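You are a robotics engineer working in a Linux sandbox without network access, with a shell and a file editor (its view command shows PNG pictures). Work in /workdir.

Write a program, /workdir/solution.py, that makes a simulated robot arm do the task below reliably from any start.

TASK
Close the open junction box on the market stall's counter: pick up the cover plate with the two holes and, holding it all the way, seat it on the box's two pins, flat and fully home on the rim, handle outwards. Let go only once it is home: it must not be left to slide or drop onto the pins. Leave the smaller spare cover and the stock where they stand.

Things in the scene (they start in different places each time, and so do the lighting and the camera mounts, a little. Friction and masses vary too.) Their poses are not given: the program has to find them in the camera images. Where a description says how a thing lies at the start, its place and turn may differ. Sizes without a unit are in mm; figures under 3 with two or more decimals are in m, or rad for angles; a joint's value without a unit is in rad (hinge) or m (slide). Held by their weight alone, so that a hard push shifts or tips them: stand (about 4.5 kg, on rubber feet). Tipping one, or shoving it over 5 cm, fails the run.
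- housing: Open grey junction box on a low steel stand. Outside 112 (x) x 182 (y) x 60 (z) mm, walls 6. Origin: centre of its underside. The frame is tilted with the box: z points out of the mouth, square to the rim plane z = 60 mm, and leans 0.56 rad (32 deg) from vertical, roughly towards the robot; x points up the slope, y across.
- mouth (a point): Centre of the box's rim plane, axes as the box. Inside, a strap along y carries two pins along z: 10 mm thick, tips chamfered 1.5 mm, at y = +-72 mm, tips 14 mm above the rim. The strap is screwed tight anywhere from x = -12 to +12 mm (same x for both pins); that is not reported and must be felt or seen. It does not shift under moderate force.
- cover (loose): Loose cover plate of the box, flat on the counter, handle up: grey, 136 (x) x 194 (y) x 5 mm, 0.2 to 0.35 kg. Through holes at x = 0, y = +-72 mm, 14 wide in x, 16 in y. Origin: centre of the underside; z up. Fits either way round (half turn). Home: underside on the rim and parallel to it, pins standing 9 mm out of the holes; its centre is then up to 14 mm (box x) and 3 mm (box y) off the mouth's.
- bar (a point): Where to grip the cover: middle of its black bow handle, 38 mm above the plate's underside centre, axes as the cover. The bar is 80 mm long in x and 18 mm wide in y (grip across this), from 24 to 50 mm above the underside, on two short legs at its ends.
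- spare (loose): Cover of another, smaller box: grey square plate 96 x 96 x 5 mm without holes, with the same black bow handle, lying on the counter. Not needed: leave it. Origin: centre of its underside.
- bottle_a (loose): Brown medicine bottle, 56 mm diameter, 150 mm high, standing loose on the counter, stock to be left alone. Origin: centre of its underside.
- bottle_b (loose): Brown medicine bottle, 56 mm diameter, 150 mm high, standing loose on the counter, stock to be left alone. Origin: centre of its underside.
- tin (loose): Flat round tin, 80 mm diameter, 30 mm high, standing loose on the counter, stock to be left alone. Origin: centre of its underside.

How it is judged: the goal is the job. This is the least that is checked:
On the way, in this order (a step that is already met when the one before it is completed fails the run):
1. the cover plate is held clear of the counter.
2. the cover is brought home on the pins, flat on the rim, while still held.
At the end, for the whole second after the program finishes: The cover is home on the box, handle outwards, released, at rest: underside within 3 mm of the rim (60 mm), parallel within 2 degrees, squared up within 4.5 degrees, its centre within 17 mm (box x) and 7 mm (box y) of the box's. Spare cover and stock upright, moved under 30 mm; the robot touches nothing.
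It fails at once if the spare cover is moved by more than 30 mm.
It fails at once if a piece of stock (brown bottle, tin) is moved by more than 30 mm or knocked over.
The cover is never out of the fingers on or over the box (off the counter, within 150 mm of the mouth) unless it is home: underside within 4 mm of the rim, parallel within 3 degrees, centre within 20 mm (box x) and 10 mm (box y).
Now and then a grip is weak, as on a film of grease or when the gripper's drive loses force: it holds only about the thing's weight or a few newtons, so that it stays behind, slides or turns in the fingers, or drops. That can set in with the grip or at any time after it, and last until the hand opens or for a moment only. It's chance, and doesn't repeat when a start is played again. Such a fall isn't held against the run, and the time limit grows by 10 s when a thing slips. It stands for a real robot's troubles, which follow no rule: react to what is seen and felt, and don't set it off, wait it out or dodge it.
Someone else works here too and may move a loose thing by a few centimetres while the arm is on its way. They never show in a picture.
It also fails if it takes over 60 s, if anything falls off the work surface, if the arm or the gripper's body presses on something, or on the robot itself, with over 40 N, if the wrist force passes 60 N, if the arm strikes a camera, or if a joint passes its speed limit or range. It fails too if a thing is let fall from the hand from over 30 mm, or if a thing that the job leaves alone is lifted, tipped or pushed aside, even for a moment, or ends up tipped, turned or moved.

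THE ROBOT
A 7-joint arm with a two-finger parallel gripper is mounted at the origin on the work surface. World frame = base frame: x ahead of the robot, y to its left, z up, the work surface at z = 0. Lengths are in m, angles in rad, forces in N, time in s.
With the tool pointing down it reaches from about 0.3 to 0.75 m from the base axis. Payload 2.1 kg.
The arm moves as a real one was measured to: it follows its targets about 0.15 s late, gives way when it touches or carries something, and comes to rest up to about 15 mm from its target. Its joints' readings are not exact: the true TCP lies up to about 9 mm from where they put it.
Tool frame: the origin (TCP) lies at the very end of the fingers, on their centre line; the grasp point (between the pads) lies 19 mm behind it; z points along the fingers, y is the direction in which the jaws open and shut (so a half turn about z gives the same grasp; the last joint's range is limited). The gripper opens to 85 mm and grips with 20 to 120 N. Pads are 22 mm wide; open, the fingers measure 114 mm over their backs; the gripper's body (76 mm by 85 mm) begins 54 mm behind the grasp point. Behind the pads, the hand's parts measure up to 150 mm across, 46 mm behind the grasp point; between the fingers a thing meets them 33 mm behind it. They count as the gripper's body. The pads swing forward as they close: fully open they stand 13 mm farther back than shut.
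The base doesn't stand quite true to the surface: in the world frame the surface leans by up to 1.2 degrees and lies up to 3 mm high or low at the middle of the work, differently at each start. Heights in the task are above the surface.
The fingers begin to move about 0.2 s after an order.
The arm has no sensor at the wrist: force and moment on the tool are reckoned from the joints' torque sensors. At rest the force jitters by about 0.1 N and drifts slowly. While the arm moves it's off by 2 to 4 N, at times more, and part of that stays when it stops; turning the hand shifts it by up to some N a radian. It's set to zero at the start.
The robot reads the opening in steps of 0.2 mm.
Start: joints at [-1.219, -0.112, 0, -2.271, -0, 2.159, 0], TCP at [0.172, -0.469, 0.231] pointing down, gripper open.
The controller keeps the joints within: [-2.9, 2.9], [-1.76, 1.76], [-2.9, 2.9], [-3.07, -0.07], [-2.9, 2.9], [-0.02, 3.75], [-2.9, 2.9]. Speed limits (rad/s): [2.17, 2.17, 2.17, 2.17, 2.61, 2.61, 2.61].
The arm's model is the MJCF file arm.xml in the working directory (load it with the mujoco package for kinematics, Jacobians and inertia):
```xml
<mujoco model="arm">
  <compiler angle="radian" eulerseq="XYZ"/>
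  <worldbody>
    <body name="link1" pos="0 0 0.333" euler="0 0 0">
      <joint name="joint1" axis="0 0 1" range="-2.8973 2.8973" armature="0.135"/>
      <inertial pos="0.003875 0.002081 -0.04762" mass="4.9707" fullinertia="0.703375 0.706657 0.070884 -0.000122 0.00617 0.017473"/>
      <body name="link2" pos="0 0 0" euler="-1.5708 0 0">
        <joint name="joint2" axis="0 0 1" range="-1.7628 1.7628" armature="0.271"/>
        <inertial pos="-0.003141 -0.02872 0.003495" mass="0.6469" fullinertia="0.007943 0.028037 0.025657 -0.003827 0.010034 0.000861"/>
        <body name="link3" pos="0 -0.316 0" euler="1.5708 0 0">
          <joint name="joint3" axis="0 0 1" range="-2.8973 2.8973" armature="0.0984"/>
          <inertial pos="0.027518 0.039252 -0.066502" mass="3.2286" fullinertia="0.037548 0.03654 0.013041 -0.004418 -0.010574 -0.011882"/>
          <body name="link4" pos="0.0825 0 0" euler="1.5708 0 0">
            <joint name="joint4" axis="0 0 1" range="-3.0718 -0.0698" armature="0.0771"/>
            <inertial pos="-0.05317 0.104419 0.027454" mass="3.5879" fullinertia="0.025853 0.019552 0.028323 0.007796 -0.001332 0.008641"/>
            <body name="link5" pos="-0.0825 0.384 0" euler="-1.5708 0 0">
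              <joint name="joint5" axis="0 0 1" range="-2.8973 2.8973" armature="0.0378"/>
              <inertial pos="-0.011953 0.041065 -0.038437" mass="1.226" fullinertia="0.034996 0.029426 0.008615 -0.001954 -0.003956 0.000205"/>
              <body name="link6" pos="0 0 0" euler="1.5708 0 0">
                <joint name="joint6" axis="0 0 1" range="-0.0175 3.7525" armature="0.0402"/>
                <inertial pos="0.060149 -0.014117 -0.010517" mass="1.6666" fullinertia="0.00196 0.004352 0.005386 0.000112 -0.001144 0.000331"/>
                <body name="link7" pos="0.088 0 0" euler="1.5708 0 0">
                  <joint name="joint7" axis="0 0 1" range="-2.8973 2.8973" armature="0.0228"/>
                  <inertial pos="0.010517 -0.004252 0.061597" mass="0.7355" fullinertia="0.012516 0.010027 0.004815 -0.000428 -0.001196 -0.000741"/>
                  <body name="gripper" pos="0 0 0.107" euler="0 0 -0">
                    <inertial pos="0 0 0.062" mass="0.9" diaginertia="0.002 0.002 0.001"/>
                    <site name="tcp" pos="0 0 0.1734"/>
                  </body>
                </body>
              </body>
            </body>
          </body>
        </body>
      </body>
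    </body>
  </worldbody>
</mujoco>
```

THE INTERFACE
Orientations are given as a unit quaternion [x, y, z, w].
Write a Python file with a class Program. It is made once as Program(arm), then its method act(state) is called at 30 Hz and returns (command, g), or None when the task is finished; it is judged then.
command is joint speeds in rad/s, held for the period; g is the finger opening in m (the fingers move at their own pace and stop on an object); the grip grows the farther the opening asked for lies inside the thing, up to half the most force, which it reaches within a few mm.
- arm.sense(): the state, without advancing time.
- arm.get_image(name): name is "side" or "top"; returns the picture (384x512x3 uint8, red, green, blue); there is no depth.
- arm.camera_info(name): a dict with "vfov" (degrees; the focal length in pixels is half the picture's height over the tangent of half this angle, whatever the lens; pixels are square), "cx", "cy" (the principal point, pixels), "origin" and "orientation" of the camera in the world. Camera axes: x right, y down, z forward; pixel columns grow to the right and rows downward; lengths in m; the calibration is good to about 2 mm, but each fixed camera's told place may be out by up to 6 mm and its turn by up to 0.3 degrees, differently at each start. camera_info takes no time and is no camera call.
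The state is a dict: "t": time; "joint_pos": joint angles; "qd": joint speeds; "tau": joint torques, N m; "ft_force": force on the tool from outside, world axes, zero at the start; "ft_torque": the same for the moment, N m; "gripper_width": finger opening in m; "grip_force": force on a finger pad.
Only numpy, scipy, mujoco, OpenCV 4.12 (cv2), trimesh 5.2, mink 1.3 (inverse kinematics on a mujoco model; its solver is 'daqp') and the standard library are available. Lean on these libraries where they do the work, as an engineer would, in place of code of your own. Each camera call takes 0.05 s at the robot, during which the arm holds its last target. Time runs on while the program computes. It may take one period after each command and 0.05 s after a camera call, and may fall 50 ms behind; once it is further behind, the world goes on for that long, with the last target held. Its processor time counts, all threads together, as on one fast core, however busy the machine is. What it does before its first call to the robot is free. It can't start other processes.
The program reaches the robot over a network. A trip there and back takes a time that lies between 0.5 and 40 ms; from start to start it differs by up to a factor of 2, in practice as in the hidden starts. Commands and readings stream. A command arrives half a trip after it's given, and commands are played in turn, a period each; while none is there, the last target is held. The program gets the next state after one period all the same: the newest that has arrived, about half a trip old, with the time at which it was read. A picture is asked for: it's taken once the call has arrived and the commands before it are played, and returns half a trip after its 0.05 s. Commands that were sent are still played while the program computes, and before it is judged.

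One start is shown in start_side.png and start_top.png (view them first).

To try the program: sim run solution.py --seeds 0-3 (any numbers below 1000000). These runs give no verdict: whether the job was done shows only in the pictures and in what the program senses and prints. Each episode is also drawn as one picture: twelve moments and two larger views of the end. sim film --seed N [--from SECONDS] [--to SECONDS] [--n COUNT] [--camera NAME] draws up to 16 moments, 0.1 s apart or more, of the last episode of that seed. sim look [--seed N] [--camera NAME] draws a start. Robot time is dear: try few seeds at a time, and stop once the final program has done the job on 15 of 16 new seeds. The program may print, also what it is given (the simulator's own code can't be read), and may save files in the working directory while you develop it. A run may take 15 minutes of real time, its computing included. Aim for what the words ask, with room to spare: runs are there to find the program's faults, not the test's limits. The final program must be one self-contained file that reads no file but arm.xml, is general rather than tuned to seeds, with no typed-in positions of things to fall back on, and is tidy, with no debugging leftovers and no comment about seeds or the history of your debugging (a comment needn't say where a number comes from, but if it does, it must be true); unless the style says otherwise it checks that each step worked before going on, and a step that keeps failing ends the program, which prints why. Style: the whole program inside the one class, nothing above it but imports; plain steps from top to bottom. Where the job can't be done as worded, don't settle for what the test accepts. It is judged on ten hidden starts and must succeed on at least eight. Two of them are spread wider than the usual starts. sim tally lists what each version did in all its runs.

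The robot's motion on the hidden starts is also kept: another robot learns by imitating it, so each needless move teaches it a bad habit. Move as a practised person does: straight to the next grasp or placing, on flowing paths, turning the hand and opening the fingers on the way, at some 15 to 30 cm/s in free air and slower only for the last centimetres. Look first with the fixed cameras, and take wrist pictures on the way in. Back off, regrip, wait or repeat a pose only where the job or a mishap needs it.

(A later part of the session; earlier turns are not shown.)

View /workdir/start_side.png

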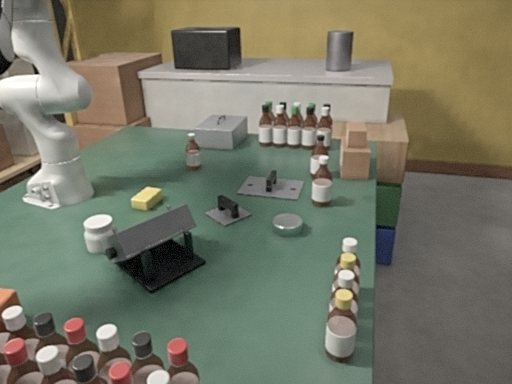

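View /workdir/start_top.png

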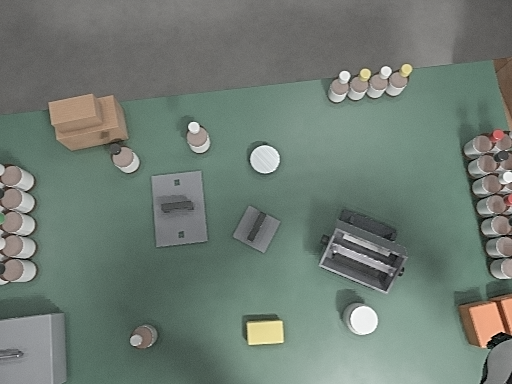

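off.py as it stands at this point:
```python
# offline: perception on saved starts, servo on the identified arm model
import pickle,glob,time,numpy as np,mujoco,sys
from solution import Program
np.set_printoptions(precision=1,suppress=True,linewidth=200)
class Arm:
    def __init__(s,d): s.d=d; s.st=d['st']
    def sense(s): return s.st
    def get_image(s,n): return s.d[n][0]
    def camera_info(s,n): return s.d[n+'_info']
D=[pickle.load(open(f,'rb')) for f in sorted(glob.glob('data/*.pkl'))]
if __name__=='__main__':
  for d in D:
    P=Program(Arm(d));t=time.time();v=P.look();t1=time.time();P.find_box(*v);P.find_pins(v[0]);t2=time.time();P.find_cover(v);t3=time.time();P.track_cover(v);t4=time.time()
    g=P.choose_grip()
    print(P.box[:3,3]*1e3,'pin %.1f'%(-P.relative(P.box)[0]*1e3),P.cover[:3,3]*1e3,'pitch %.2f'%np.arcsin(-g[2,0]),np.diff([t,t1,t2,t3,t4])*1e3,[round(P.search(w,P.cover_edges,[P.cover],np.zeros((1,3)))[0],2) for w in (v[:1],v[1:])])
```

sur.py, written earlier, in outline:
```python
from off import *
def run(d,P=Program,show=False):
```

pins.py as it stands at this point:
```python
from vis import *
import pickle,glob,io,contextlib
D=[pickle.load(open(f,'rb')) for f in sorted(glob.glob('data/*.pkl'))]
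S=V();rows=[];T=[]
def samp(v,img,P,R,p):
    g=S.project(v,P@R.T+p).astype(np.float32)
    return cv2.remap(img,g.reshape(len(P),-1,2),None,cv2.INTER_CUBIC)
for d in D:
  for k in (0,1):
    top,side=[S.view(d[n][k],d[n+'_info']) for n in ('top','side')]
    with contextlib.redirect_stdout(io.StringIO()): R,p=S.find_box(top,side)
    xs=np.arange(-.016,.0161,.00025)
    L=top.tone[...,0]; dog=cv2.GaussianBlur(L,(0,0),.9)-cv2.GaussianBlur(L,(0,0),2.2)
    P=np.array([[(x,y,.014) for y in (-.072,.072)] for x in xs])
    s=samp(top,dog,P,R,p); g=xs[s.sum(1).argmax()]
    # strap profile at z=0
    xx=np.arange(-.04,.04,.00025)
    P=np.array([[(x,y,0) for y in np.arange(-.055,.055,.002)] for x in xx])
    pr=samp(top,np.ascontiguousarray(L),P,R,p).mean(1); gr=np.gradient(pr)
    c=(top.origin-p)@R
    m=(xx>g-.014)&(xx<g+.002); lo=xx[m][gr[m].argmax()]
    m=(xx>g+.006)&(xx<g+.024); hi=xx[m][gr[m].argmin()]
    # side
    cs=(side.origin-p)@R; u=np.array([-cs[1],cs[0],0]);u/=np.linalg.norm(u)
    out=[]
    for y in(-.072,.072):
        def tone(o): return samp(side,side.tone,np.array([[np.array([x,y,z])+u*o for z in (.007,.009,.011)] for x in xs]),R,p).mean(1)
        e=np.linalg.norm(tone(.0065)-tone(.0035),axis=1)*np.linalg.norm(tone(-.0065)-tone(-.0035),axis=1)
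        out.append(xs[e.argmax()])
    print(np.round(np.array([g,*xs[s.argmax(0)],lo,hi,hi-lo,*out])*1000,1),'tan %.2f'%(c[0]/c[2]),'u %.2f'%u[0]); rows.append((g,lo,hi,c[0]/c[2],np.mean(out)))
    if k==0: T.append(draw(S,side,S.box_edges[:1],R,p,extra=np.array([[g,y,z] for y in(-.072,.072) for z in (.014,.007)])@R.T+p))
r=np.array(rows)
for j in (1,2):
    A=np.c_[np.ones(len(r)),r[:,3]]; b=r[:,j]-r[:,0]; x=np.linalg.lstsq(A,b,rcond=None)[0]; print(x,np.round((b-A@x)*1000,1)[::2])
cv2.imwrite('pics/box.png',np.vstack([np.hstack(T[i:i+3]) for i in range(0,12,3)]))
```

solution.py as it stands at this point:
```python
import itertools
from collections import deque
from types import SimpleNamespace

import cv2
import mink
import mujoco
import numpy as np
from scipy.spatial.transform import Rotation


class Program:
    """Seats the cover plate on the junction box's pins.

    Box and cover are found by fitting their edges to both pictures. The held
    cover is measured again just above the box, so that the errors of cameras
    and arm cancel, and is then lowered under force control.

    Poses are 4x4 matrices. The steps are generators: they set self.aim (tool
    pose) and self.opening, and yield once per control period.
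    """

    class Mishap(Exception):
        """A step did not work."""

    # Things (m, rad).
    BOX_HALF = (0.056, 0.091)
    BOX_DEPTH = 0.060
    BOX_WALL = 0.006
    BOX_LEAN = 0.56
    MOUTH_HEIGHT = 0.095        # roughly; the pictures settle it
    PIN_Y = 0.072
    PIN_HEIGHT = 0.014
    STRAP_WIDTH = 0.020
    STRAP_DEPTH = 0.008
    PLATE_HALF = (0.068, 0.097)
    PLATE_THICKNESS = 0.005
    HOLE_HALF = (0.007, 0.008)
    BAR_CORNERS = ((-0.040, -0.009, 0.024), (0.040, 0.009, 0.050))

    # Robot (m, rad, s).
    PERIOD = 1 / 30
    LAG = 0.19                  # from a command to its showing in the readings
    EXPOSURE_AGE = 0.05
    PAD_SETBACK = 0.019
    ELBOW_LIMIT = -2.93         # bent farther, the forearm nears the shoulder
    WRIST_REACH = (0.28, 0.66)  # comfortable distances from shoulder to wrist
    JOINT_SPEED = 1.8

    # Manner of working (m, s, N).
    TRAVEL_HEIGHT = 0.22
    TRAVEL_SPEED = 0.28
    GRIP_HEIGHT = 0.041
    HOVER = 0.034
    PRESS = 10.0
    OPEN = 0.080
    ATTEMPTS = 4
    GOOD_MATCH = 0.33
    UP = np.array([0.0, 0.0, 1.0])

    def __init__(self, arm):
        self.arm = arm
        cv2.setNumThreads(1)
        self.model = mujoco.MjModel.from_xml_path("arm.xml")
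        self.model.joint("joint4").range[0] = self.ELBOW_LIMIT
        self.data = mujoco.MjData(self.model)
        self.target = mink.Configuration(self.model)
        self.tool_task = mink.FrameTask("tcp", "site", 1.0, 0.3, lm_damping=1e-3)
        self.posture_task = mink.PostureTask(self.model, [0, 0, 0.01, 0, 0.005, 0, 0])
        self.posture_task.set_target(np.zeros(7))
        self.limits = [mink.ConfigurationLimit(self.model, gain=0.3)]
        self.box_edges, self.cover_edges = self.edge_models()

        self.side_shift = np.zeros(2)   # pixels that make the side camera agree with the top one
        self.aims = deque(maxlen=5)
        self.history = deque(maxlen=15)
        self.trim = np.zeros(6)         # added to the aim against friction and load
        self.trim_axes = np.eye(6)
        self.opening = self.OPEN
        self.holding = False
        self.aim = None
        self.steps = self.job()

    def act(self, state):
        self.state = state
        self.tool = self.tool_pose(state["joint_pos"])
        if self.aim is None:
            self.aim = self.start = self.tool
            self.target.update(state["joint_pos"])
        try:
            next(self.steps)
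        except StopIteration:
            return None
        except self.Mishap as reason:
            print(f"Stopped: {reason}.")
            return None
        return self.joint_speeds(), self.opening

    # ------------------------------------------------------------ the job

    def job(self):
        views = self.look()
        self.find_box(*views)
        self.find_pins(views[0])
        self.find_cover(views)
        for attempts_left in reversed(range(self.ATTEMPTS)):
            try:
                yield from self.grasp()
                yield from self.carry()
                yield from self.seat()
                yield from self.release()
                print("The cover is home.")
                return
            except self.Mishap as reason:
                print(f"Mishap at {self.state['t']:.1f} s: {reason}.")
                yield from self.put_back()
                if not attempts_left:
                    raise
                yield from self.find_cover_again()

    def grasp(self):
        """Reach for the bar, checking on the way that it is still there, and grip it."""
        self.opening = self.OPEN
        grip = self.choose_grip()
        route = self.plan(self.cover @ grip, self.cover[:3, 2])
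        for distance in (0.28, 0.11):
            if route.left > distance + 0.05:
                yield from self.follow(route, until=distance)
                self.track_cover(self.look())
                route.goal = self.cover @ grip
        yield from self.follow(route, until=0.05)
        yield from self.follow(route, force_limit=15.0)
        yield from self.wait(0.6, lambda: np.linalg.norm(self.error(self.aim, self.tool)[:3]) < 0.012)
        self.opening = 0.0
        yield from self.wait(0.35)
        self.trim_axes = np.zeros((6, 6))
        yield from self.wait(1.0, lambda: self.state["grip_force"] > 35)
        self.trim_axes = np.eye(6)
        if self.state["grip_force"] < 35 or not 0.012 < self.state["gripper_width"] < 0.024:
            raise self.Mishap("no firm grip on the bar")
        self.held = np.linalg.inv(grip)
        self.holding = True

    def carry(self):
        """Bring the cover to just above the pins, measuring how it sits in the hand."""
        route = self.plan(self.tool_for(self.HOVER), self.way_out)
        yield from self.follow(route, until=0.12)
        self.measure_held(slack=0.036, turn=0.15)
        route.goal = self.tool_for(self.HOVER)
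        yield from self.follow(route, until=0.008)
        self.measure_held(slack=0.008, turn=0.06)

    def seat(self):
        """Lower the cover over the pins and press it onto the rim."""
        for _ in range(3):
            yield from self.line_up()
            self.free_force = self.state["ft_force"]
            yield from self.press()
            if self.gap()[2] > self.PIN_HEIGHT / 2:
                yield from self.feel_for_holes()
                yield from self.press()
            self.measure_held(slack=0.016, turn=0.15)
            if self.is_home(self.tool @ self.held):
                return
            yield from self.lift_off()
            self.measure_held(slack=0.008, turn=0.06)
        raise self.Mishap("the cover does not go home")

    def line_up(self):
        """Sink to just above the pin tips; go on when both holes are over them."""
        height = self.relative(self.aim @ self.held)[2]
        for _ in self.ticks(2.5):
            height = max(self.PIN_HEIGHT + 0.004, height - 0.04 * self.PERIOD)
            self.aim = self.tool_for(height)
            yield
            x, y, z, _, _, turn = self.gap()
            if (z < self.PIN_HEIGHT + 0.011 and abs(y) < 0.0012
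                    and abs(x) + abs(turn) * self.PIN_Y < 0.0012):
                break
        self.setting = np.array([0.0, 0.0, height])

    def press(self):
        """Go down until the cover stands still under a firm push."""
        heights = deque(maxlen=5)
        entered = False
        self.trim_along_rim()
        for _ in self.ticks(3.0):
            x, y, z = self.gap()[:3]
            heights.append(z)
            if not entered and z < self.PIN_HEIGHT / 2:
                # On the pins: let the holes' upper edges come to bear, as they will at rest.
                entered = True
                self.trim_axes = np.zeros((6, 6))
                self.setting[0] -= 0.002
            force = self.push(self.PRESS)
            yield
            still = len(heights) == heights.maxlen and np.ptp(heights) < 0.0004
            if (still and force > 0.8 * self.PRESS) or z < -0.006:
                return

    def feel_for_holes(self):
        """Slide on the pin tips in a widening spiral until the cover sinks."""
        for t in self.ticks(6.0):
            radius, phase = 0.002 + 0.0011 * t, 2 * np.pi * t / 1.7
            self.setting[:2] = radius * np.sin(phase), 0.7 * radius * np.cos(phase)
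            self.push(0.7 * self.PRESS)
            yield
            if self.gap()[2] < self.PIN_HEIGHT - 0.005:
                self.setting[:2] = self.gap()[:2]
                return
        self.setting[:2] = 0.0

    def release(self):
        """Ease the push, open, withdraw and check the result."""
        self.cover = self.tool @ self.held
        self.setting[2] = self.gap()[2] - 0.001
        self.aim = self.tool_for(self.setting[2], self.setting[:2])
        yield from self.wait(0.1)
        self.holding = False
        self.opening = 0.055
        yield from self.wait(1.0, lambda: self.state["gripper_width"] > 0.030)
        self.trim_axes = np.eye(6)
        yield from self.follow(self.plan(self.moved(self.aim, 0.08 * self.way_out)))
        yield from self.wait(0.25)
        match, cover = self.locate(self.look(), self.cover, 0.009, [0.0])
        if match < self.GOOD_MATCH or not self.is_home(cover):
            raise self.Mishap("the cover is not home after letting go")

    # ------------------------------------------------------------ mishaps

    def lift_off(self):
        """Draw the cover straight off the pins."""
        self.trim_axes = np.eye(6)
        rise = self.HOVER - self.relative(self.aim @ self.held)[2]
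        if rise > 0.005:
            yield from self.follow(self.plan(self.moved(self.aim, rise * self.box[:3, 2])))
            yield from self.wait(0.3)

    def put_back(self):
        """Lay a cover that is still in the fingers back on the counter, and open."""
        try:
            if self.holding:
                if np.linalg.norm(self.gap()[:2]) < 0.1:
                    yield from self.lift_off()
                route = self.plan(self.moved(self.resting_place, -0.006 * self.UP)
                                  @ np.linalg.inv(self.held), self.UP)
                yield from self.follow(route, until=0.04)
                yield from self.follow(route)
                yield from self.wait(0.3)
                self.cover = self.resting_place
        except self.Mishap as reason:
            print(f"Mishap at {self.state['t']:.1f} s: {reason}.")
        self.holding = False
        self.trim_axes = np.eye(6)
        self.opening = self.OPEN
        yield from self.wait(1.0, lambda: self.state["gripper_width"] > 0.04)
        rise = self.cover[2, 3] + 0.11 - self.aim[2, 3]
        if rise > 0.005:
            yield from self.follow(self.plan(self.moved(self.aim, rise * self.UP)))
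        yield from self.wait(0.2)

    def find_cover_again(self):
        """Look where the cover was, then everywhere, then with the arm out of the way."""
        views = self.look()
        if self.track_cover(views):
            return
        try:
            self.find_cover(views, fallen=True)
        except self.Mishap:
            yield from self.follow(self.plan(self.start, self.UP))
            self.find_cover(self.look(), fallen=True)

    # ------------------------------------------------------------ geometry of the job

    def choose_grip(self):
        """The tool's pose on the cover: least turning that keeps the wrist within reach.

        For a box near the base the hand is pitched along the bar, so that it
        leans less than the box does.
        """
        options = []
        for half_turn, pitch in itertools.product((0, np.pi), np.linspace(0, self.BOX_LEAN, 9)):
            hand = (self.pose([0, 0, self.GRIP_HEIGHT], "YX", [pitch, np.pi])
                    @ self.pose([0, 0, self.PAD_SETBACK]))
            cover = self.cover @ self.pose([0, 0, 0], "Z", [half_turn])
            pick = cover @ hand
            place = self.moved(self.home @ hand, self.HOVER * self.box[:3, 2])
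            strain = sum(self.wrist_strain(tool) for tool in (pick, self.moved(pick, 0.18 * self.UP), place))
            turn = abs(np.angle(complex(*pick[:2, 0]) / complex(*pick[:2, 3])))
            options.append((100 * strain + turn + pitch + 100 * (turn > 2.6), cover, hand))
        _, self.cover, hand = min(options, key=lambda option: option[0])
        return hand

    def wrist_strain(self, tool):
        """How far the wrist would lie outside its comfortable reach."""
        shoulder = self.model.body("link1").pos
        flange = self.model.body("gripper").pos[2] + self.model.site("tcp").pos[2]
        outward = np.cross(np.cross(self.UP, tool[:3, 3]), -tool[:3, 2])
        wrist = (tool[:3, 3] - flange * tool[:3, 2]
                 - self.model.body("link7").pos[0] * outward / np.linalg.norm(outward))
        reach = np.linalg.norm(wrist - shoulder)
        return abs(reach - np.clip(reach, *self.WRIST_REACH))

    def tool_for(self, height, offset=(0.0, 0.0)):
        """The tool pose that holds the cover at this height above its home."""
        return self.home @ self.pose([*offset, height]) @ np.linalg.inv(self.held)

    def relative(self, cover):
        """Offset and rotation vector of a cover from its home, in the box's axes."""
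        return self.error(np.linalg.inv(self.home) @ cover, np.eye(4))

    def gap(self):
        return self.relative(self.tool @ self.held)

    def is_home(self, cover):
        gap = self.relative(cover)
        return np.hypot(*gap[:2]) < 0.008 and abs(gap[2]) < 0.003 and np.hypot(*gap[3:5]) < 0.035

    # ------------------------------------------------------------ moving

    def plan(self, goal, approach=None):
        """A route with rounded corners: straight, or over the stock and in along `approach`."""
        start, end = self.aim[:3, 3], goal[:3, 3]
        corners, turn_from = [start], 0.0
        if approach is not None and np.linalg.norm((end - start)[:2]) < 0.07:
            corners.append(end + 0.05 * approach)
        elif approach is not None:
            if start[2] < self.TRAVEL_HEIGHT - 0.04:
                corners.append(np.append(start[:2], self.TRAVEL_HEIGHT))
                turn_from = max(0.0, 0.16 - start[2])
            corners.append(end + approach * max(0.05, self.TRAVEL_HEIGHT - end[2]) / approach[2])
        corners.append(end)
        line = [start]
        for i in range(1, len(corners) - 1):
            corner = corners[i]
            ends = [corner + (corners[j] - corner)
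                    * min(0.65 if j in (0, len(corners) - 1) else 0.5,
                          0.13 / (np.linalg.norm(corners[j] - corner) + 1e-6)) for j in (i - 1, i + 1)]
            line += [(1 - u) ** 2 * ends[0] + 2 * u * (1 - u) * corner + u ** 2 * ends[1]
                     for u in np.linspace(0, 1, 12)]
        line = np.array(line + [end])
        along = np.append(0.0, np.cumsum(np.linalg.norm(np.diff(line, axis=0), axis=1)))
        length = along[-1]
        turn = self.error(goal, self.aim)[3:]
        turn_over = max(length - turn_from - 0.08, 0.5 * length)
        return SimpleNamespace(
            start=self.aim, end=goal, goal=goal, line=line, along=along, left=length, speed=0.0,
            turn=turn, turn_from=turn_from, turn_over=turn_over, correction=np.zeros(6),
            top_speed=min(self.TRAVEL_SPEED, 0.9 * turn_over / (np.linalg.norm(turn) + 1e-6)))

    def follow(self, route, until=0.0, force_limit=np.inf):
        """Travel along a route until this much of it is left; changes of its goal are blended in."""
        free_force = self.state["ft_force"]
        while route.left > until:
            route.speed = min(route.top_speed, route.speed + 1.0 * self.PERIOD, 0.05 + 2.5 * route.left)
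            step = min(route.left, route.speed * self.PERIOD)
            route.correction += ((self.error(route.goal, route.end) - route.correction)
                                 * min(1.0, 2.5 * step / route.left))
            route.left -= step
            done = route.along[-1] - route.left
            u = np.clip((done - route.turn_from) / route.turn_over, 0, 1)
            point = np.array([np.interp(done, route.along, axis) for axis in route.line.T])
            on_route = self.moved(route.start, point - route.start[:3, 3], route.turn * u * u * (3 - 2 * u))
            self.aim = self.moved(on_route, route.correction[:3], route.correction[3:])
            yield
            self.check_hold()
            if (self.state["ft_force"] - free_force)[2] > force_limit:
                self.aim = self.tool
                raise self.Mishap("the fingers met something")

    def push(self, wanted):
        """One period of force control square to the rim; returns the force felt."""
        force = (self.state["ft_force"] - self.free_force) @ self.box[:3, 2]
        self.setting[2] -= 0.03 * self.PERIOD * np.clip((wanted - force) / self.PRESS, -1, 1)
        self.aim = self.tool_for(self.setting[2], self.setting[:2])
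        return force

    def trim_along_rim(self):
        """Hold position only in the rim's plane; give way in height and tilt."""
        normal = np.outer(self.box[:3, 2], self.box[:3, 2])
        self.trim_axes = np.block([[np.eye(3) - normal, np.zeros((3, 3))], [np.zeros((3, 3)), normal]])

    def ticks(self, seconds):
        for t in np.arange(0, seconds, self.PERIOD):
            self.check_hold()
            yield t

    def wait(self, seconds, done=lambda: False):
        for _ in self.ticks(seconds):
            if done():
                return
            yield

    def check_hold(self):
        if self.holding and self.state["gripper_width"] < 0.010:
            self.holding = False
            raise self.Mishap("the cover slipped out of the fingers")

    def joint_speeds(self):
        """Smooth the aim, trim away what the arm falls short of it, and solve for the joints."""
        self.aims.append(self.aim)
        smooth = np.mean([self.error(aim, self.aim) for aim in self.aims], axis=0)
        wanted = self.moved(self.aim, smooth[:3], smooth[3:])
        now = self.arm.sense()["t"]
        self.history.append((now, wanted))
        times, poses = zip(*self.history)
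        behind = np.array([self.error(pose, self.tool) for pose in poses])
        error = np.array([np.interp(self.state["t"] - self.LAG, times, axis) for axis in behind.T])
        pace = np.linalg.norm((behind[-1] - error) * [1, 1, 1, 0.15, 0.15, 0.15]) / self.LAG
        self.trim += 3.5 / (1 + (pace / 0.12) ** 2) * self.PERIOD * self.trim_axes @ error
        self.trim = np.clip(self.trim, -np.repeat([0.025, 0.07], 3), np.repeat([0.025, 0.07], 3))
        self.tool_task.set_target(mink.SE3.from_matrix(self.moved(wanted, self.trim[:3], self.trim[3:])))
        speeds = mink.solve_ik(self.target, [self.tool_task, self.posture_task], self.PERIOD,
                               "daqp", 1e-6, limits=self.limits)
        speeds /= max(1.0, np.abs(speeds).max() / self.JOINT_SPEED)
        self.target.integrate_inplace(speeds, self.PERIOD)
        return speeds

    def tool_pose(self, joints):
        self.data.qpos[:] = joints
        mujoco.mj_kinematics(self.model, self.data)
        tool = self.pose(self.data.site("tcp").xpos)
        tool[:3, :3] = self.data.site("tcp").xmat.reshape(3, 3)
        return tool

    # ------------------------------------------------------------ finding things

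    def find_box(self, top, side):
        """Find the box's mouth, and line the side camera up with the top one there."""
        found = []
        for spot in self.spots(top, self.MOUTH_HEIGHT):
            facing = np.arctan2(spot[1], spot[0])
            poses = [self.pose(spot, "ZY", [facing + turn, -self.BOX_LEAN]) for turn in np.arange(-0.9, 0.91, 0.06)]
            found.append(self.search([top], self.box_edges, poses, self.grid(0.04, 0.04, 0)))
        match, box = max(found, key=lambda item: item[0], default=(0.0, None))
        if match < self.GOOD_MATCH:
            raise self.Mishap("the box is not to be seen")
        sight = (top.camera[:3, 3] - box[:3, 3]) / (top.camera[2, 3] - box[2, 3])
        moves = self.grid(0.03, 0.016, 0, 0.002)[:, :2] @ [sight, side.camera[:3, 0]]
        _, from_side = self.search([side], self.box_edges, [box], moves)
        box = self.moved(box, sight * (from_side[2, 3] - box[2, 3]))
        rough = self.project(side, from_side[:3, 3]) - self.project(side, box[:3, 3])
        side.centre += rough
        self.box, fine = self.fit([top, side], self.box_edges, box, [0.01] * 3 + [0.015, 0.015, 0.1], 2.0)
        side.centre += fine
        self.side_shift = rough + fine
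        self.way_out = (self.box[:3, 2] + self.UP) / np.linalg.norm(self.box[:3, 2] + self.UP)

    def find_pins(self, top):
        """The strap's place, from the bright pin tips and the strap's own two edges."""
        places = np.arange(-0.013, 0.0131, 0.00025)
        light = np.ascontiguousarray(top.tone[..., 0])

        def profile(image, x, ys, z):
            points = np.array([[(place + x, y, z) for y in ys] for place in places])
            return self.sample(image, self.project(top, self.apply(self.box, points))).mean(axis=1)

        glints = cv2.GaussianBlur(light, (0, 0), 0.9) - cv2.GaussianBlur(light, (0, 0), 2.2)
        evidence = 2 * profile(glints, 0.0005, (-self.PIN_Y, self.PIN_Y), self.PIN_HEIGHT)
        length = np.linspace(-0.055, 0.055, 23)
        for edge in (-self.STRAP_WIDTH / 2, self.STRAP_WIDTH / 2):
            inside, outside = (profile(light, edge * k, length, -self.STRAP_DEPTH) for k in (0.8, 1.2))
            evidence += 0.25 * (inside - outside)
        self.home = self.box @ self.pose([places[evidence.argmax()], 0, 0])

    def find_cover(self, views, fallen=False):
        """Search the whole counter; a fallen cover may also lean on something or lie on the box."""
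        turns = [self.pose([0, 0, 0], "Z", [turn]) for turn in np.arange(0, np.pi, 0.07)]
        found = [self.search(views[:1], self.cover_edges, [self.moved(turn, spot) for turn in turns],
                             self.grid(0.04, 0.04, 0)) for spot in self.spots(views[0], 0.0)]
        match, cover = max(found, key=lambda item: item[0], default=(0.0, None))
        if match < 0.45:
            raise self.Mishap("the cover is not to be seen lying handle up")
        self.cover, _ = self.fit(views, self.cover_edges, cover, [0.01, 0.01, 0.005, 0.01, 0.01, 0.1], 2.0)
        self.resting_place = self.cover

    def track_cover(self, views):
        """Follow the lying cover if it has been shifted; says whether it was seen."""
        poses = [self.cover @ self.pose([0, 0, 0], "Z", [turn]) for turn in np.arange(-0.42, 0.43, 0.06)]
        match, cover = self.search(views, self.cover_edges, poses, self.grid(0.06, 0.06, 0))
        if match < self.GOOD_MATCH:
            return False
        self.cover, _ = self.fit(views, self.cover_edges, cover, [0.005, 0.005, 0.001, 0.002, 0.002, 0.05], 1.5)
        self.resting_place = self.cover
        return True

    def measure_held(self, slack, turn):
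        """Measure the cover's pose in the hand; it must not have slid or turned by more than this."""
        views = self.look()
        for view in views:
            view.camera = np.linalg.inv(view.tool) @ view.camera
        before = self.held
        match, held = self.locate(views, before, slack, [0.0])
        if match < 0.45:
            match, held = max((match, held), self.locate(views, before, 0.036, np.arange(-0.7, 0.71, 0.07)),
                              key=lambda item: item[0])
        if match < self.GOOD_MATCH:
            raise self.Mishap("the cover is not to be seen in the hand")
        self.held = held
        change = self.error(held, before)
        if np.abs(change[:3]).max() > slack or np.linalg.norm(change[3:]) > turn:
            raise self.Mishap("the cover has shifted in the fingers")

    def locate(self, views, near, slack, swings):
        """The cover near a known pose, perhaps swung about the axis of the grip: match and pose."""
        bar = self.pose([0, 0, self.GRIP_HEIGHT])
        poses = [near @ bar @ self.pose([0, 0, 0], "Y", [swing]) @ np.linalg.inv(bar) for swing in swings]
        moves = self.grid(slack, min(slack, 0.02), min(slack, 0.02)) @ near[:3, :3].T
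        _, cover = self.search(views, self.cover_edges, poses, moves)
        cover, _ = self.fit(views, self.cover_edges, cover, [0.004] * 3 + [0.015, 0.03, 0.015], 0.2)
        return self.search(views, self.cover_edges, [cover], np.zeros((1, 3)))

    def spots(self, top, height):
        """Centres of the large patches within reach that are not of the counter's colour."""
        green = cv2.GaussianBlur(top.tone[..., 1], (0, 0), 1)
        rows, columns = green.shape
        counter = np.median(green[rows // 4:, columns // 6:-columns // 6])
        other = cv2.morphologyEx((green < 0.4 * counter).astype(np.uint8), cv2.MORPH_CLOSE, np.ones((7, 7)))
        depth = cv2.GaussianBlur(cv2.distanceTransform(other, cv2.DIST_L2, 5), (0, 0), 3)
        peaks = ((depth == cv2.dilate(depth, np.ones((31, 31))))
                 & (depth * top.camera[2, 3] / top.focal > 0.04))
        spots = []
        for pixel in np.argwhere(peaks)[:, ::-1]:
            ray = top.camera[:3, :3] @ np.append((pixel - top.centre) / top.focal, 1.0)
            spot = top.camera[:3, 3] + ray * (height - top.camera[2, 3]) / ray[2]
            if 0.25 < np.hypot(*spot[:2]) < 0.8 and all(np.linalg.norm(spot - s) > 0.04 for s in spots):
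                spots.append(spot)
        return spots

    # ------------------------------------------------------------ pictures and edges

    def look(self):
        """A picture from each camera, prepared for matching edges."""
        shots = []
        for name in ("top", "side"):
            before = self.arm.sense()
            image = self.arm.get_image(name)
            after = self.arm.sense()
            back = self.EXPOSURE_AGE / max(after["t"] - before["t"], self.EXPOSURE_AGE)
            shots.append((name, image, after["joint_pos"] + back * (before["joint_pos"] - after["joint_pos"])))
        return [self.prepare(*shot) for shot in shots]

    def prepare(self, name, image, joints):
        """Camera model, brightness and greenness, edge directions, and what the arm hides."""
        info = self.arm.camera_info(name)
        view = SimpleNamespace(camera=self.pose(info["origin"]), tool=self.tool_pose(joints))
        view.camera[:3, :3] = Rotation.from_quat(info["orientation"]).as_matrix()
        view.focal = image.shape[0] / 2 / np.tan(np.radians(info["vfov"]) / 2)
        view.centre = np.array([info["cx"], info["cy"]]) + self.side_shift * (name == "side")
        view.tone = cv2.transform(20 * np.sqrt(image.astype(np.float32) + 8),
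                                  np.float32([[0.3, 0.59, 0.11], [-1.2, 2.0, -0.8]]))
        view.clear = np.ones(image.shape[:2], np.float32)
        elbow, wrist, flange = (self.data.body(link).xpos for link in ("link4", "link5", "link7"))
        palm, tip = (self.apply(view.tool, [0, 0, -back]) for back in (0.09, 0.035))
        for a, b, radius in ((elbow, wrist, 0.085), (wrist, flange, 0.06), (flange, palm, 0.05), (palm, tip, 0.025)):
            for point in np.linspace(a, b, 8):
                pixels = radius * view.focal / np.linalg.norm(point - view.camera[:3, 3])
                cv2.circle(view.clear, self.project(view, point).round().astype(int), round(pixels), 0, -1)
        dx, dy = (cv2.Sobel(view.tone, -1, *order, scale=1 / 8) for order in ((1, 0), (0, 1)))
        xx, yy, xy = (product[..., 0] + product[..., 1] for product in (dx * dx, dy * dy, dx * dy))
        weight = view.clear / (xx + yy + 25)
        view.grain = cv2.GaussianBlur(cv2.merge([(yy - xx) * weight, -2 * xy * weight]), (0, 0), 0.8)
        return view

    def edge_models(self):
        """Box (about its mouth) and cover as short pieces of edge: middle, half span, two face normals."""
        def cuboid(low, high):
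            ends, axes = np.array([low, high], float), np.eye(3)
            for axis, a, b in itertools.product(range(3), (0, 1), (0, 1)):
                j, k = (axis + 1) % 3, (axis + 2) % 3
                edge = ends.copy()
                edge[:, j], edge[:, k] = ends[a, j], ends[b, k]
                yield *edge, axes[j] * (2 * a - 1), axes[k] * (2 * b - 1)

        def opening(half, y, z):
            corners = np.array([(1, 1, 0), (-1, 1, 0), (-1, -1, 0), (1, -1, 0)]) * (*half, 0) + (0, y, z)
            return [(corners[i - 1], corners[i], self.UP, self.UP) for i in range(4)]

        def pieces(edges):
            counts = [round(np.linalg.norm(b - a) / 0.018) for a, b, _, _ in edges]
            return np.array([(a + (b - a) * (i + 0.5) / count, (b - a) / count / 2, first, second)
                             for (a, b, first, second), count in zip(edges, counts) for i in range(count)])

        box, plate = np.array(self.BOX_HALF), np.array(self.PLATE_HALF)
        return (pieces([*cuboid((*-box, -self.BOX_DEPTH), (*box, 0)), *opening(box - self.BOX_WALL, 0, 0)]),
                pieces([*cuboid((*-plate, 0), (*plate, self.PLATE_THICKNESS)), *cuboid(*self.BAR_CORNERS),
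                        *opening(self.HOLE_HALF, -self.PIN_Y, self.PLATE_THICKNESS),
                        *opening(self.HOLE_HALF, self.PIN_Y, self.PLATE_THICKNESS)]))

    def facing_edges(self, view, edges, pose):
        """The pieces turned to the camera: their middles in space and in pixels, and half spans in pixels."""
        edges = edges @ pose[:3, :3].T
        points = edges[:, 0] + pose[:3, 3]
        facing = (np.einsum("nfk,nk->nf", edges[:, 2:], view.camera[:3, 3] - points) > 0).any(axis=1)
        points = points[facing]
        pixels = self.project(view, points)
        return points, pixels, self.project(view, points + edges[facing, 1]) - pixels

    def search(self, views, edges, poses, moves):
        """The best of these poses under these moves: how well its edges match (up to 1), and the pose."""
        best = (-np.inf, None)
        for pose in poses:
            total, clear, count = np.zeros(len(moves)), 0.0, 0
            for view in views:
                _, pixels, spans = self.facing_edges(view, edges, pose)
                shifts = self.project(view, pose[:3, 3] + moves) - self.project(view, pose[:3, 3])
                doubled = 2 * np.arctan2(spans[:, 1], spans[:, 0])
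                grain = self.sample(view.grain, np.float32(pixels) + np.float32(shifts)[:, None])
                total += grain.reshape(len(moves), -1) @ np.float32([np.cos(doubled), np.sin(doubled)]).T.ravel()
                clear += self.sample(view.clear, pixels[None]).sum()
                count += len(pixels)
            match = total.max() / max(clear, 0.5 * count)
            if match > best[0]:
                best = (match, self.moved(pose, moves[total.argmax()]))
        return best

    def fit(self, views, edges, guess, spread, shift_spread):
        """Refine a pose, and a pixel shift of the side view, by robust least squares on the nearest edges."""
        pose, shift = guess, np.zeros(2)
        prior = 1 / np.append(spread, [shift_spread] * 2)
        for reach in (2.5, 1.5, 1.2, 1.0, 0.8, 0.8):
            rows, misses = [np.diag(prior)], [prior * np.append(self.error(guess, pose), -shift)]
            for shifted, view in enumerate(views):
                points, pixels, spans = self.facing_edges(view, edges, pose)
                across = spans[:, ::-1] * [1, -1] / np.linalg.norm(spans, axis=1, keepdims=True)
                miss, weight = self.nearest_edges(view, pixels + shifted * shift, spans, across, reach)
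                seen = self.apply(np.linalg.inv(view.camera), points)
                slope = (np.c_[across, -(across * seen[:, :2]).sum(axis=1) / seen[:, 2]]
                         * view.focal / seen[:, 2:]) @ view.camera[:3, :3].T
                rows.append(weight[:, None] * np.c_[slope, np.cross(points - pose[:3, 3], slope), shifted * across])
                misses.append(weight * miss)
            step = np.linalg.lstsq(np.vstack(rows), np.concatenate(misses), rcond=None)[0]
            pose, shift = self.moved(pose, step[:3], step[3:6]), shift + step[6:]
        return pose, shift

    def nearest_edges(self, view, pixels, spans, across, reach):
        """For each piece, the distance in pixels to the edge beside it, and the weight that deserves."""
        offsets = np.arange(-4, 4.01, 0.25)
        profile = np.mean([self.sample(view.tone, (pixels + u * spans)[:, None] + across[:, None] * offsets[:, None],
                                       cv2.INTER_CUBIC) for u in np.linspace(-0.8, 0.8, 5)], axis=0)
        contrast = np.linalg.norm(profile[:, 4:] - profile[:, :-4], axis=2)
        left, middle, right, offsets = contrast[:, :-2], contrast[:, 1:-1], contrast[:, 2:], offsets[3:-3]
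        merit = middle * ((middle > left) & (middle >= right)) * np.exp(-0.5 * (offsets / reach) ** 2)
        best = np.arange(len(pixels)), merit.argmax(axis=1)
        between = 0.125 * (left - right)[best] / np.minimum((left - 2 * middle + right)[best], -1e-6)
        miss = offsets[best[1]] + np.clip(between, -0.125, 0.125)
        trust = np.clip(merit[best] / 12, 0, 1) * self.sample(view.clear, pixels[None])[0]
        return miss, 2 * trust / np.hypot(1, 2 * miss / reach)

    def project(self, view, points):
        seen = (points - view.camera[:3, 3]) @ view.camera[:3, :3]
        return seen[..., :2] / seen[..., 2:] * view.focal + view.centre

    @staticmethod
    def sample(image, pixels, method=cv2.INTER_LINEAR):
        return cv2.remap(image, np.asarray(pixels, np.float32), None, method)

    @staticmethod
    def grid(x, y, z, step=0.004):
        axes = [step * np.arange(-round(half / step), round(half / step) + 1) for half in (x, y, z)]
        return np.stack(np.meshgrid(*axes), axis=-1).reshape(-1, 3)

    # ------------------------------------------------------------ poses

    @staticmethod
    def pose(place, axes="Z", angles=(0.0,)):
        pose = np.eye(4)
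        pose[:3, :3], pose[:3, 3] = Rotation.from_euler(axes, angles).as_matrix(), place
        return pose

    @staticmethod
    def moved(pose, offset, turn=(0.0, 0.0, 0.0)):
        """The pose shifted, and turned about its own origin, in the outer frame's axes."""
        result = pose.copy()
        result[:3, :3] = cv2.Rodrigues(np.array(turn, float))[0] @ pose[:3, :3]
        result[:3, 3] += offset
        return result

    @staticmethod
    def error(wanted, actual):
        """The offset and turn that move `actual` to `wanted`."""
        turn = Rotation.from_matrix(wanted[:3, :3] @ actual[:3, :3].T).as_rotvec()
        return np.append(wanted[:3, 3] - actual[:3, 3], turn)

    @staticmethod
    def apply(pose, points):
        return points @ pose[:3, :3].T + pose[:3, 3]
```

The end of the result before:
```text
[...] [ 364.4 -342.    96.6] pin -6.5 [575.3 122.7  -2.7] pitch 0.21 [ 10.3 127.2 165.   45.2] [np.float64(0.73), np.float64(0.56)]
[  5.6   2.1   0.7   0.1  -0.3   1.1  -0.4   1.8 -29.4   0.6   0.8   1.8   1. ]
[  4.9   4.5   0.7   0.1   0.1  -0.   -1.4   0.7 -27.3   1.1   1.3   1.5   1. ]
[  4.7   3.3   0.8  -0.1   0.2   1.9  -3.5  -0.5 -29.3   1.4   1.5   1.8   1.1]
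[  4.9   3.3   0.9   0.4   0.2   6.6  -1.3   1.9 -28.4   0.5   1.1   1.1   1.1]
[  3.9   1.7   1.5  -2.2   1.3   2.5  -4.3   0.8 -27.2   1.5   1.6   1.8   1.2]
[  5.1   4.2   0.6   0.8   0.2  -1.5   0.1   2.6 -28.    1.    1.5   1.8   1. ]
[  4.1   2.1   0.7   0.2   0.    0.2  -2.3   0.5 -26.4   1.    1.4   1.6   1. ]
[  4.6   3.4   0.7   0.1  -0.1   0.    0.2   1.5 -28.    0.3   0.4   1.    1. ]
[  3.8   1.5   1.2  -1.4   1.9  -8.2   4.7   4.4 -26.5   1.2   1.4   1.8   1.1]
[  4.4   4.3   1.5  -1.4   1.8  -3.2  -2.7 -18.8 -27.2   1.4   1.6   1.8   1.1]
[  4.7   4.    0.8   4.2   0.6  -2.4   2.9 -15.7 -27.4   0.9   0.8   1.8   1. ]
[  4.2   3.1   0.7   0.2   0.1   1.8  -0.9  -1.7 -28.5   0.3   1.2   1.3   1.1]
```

```bash
cd /workdir; python - <<'E'
s=open('solution.py').read()
a=s.index('        found = []\n        for spot in self.spots(top');b=s.index('        sight = (top')
old=s[a:s.index('        rough = self.project(side')]
new='''        found = []
        for spot in self.spots(top, self.MOUTH_HEIGHT):
            facing = np.arctan2(spot[1], spot[0])
            poses = [self.pose(spot, "ZY", [facing + turn, -self.BOX_LEAN]) for turn in np.arange(-0.9, 0.91, 0.06)]
            top_match, box = self.search([top], self.box_edges, poses, self.grid(0.04, 0.04, 0))
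            sight = (top.camera[:3, 3] - box[:3, 3]) / (top.camera[2, 3] - box[2, 3])
            moves = self.grid(0.024, 0.016, 0, 0.002)[:, :2] @ [sight, side.camera[:3, 0]]
            side_match, from_side = self.search([side], self.box_edges, [box], moves)
            box = self.moved(box, sight * (from_side[2, 3] - box[2, 3]))
            found.append(((top_match + side_match) / 2, box, from_side))
        match, box, from_side = max(found, key=lambda item: item[0], default=(0.0, None, None))
        if match < self.GOOD_MATCH:
            raise self.Mishap("the box is not to be seen")
'''
s=s.replace(old,new)
s=s.replace('''                clear += self.sample(view.clear, pixels[None]).sum()
''','''                hidden += self.sample(view.hidden, pixels[None]).sum()
''').replace('total, clear, count','total, hidden, count').replace('max(clear, 0.5 * count)','max(count - hidden, 0.5 * count)')
s=s.replace('view.clear = np.ones(','view.hidden = np.zeros(').replace('cv2.circle(view.clear, self.project(view, point).round().astype(int), round(pixels), 0, -1)','cv2.circle(view.hidden, self.project(view, point).round().astype(int), round(pixels), 1, -1)')
s=s.replace('weight = view.clear /','weight = (1 - view.hidden) /').replace('* self.sample(view.clear, pixels[None])[0]','* (1 - self.sample(view.hidden, pixels[None])[0])')
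open('solution.py','w').write(s)
E
python off.py
cat > pv.py <<'E'
import sur,cv2
from sur import *
T=[]
for pitch in (0,.2,.35,.56):
    class P(Program):
        def choose_grip(s):
            if s.cover[:2,0]@s.cover[:2,3]<0: s.cover=s.cover@s.pose([0,0,0],'Z',[np.pi])
            return s.pose([0,0,s.GRIP_HEIGHT],"YX",[pitch,np.pi])@s.pose([0,0,s.PAD_SETBACK])
        def line_up(s):
            yield from super().line_up()
            v=s.prepare('top',s.arm.d['top'][0],s.state['joint_pos']);px=s.facing_edges(v,s.cover_edges,s.tool@s.held)[1]
            im=s.arm.d['top'][0].copy();im[v.hidden>0]//=3
            for p in px: cv2.circle(im,p.round().astype(int),1,(0,0,255),-1)
            c=s.project(v,s.box[:3,3]).astype(int);T.append(im[c[1]-64:c[1]+64,c[0]-64:c[0]+64]);s.__class__.q=s.state['joint_pos']
    print(pitch)
    for d in D: print(run(d,P),P.q)
cv2.imwrite('pics/box.png',np.vstack([np.hstack(T[i:i+12]) for i in range(0,48,12)]))
E
python pv.py
```

View /workdir/pics/box.png

```text
[ 570.6 -378.5   97.7] pin 10.5 [505.  433.7   4.3] pitch -0.00 [ 10.9 179.7 236.3  47.7] [np.float64(0.71), np.float64(0.32)]
[ 595.1 -186.    89.7] pin 2.0 [523.8 352.7  -2.4] pitch -0.00 [  9.5 130.1 163.8  43. ] [np.float64(0.72), np.float64(0.57)]
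[ 409.8 -389.8   91.7] pin 3.0 [466.1 327.3   3. ] pitch -0.00 [  7.6 130.9 161.4  44.4] [np.float64(0.72), np.float64(0.49)]
[ 381.5 -212.7   88.3] pin 7.5 [527.6 346.7  -4.2] pitch 0.42 [  8.4 132.8 172.3  46.5] [np.float64(0.72), np.float64(0.46)]
[ 486.2 -354.4   90.6] pin -3.3 [547.   45.1  -2.4] pitch -0.00 [  7.7 133.9 165.6  40.6] [np.float64(0.66), np.float64(0.46)]
[ 535.7 -202.6   96.9] pin 5.0 [488.8 424.9  -4.5] pitch -0.00 [  6.5 130.5 136.6  47.6] [np.float64(0.73), np.float64(0.47)]
[ 406.3 -235.5  101.8] pin -5.0 [503.8 122.1   3.6] pitch 0.35 [  6.8 131.2 162.4  43.6] [np.float64(0.72), np.float64(0.56)]
[ 622.2 -265.5   93.3] pin -10.8 [450.4 317.1   0.9] pitch -0.00 [  8.8 187.  201.8  44.4] [np.float64(0.69), np.float64(0.56)]
[ 529.2 -244.8   98.6] pin 6.0 [546.1 -12.7  -0.1] pitch -0.00 [  8.1 100.7 132.3  41.8] [np.float64(0.69), np.float64(0.31)]
[ 488.9 -264.9  101.1] pin 13.0 [652.  140.6  -1. ] pitch -0.00 [  8.1 121.6 150.1  44. ] [np.float64(0.75), np.float64(0.46)]
[ 538.5 -255.9   96.3] pin -5.5 [504.  323.    2.6] pitch -0.00 [ 12.1 146.1 176.1  40.7] [np.float64(0.71), np.float64(0.54)]
[ 364.4 -342.    96.6] pin -6.5 [575.3 122.7  -2.7] pitch 0.21 [ 12.1 122.9 153.9  41.9] [np.float64(0.73), np.float64(0.56)]
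0
[  5.1   3.8   0.7   0.    0.2   1.3   0.4   2.7 -27.9   0.4   1.    1.2   1. ] [-0.6  0.3 -0.  -2.3 -0.   3.1  0. ]
[  4.9   4.5   0.7   0.1   0.1  -0.   -1.4   0.7 -27.3   1.1   1.3   1.5   1. ] [-0.3  0.2  0.1 -2.4  1.1  3.  -1.3]
[  4.7   3.3   0.8  -0.1   0.2   1.9  -3.5  -0.5 -29.3   1.4   1.5   1.8   1. ] [-0.7  0.1  0.  -2.5  1.4  3.1 -1.4]
[  4.8   3.8   2.5  -2.1   1.1 -11.6   7.   13.1 -29.4   2.    1.5   1.8   1. ] [-1.  -0.1  0.1 -2.9 -1.2  3.5  0.6]
[  3.9   1.7   1.5  -2.2   1.3   2.5  -4.3   0.8 -27.2   1.5   1.6   1.8   1. ] [-0.6  0.2  0.  -2.4  1.5  3.1 -1.5]
[  5.1   4.    0.8  -0.3  -0.2   0.2  -1.6   0.1 -28.    1.4   1.5   1.8   1. ] [-0.5  0.1 -0.  -2.5 -1.3  3.1  1.4]
[  4.1   2.1   2.4   0.9   3.2  -7.3   7.6   3.1 -29.2   1.9   1.3   1.8   1. ] [-0.5 -0.2 -0.3 -2.9 -0.9  3.4  0.5]
[  4.6   3.4   0.7   0.1  -0.1   0.    0.2   1.5 -28.    0.3   0.4   1.    0.9] [-0.3  0.3 -0.1 -2.4 -0.   3.2  0.1]
[  3.8   1.5   1.2  -1.4   1.9  -8.2   4.7   4.4 -26.5   1.2   1.4   1.8   1. ] [-0.4  0.1  0.  -2.5  1.2  3.  -1.3]
[  4.4   4.3   1.5  -1.4   1.8  -3.2  -2.7 -18.8 -27.2   1.4   1.6   1.8   1. ] [-0.4  0.   0.  -2.5  1.3  3.  -1.6]
[  4.7   4.    0.8   4.2   0.6  -2.4   2.9 -15.7 -27.4   0.9   0.8   1.8   1. ] [-0.3  0.1 -0.2 -2.5 -0.9  3.2  0.8]
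[  4.2   2.1   1.8   1.7  -2.7   3.7  -8.4  -8.9 -29.6   1.2   1.4   1.8   1. ] [-1.1 -0.  -0.  -2.8 -1.2  3.4  0.8]
0.2
[  5.1   2.2   0.7   0.1  -0.1   2.8   0.1   0.3 -27.5   0.2   0.9   0.9   1. ] [-0.6  0.3 -0.  -2.1 -0.   2.8  0. ]
[  4.9   1.7   0.7   0.1  -0.    0.6   0.5   1.2 -26.8   0.3   0.6   0.9   1. ] [-0.3  0.2  0.  -2.3  0.3  2.8 -0.6]
[  4.7   3.9   0.7   0.2  -0.2   0.3  -0.5   0.8 -27.9   0.3   0.5   0.9   1. ] [-0.8  0.  -0.  -2.5  0.3  2.9 -0.5]
[  4.9   3.6   0.9  -2.2  -3.1   0.1 -18.6  -8.  -29.5   0.9   1.3   1.8   1. ] [-0.3 -0.3 -0.3 -2.9  0.3  3.  -0.6]
[  3.9   3.7   0.7   0.2   0.   -0.8  -0.2  -1.6 -25.7   0.4   0.6   1.    1. ] [-0.7  0.1  0.  -2.5  0.4  2.9 -0.6]
[  5.1   4.6   0.8   0.3  -0.6  -3.2  -1.3  -3.2 -27.6   0.3   1.3   0.8   1. ] [-0.4  0.  -0.  -2.5 -0.3  2.9  0.4]
[  4.1   3.5   0.8   0.3   0.6   0.9   0.2  -3.4 -29.3   0.2   0.5   1.2   1. ] [-0.5 -0.2 -0.  -2.9  0.2  3.  -0.3]
[  4.6   3.9   0.7   0.2   0.    0.5  -0.1   1.9 -27.4   0.1   0.3   0.9   1. ] [-0.4  0.3 -0.  -2.2  0.   2.9  0.1]
[  3.8   3.4   0.8   0.2   0.1  -0.1  -0.1  -2.6 -25.1   0.4   0.7   1.7   1. ] [-0.5  0.1  0.  -2.4  0.4  2.8 -0.7]
[  4.5   2.5   0.8   0.2   0.1  -1.2  -0.5  -5.9 -26.    0.5   0.8   1.5   1. ] [-0.5  0.  -0.  -2.5  0.5  2.9 -0.8]
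[  4.7   2.    0.7   0.1  -0.1   1.8   1.   -1.  -26.8   0.1   0.3   0.8   1. ] [-0.4  0.1 -0.  -2.5 -0.1  2.9  0.2]
[  4.2   3.1   0.7   0.1   0.1   2.1  -1.1  -1.6 -28.6   0.4   1.2   1.4   1. ] [-0.7 -0.1 -0.  -2.8  0.3  3.  -0.5]
0.35
[  5.1   2.    0.7   0.3  -0.    5.2  -0.4  -2.1 -27.2   0.3   0.8   1.    0.9] [-0.6  0.3 -0.  -2.   0.   2.6  0. ]
[  4.9   0.6   0.7   0.1  -0.2   2.    0.5   2.6 -26.5   0.1   0.4   1.    1. ] [-0.3  0.2  0.  -2.2  0.1  2.6 -0.4]
[  4.7   3.2   0.7   0.2  -0.2   2.8  -2.3  -2.3 -27.    0.2   0.4   0.9   1. ] [-0.8  0.1 -0.  -2.4  0.1  2.7 -0.3]
[  4.9   3.3   0.8   0.4   0.3   2.5  -1.1  -2.1 -28.9   0.4   1.2   1.2   1. ] [-0.5 -0.3 -0.  -2.8  0.2  2.8 -0.5]
[  3.9   4.3   0.7   0.2  -0.1   3.5  -0.5   4.7 -24.5   0.2   0.4   0.9   1. ] [-0.7  0.1  0.  -2.3  0.2  2.7 -0.4]
[  5.1   4.4   0.7   0.2   0.    3.7   1.2   0.6 -27.3   0.4   1.2   0.8   0.9] [-0.3  0.1 -0.  -2.4 -0.1  2.7  0.3]
[  4.1   3.9   0.8   0.5   0.4   4.7   0.8   6.2 -28.1   0.2   0.4   0.9   0.9] [-0.5 -0.2 -0.  -2.8  0.1  2.7 -0.2]
[  4.6   2.9   0.7   0.1  -0.1   0.9   0.    1.3 -27.    0.1   0.3   0.9   0.9] [-0.4  0.3 -0.  -2.1  0.   2.6  0. ]
[  3.8   3.9   0.8   0.2  -0.1   6.5   0.6   9.8 -24.2   0.2   0.5   1.3   1. ] [-0.5  0.1  0.  -2.3  0.1  2.6 -0.5]
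[  4.5   2.1   0.9   0.3   0.2   4.7   0.1   0.6 -24.9   0.3   0.8   1.1   0.9] [-0.5  0.   0.  -2.4  0.2  2.7 -0.6]
[  4.7   0.8   0.8   0.3  -0.    1.7   0.4   0.7 -26.5   0.1   0.2   0.9   1. ] [-0.4  0.1 -0.  -2.3 -0.   2.7  0.1]
[  4.2   3.1   0.8   0.3   0.1   3.6   0.2   1.6 -27.4   0.4   1.1   1.1   1. ] [-0.8 -0.1 -0.  -2.7  0.1  2.8 -0.3]
0.56
[  5.1   1.9   0.8   0.4  -0.1   7.6  -0.4  -4.6 -26.9   0.4   0.8   1.1   1. ] [-0.6  0.5 -0.  -1.8  0.   2.2  0. ]
[  4.9   3.4   0.8   0.4  -0.3   5.5  -1.4  -1.6 -26.1   0.2   0.3   1.4   0.9] [-0.3  0.3 -0.  -2.   0.   2.3 -0.3]
[  4.7   2.8   0.8   0.3  -0.5   7.6  -2.1   0.8 -26.5   0.2   0.3   1.    1. ] [-0.8  0.1  0.  -2.2  0.   2.4 -0.2]
[  4.9   3.6   0.8   0.4   0.1   3.6   1.3   0.8 -27.2   0.6   1.    0.9   0.9] [-0.5 -0.2  0.  -2.7  0.   2.5 -0.3]
[  3.9   4.1   0.7   0.4  -0.2   7.1  -0.9   2.  -24.2   0.2   0.3   0.8   0.9] [-0.7  0.2  0.  -2.2  0.   2.4 -0.3]
[  5.1   4.2   0.8   0.3   1.    3.2  -1.2   7.8 -26.9   0.6   1.    0.8   0.9] [-0.3  0.2 -0.  -2.2  0.   2.4  0.2]
[  4.1   4.2   0.9   0.6   0.2   1.6   1.6   2.6 -26.3   0.3   0.4   0.9   0.9] [-0.5 -0.1  0.  -2.6 -0.   2.4 -0.2]
[  4.6   2.3   0.7   0.3  -0.3   0.6  -0.1   3.  -26.5   0.1   0.3   0.9   1. ] [-0.4  0.4 -0.  -1.9  0.   2.3  0. ]
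[  3.8   4.2   0.9   0.5  -0.1   1.8   3.    2.9 -23.9   0.2   0.3   1.3   0.9] [-0.5  0.2  0.  -2.1 -0.   2.3 -0.3]
[  4.5   1.4   0.9   0.6   0.3   2.1   4.    1.  -24.2   0.4   0.8   1.1   1. ] [-0.5  0.1  0.  -2.3  0.   2.4 -0.4]
[  4.7   0.7   0.7   0.3   0.2   4.9   0.1  -1.6 -26.1   0.1   0.3   1.2   0.9] [-0.4  0.2 -0.  -2.1  0.   2.3  0.1]
[  4.2   3.    0.8   0.4  -0.3  -0.1   1.9   0.3 -25.5   0.6   0.9   0.8   0.9] [-0.8 -0.   0.  -2.5  0.   2.5 -0.2]
```

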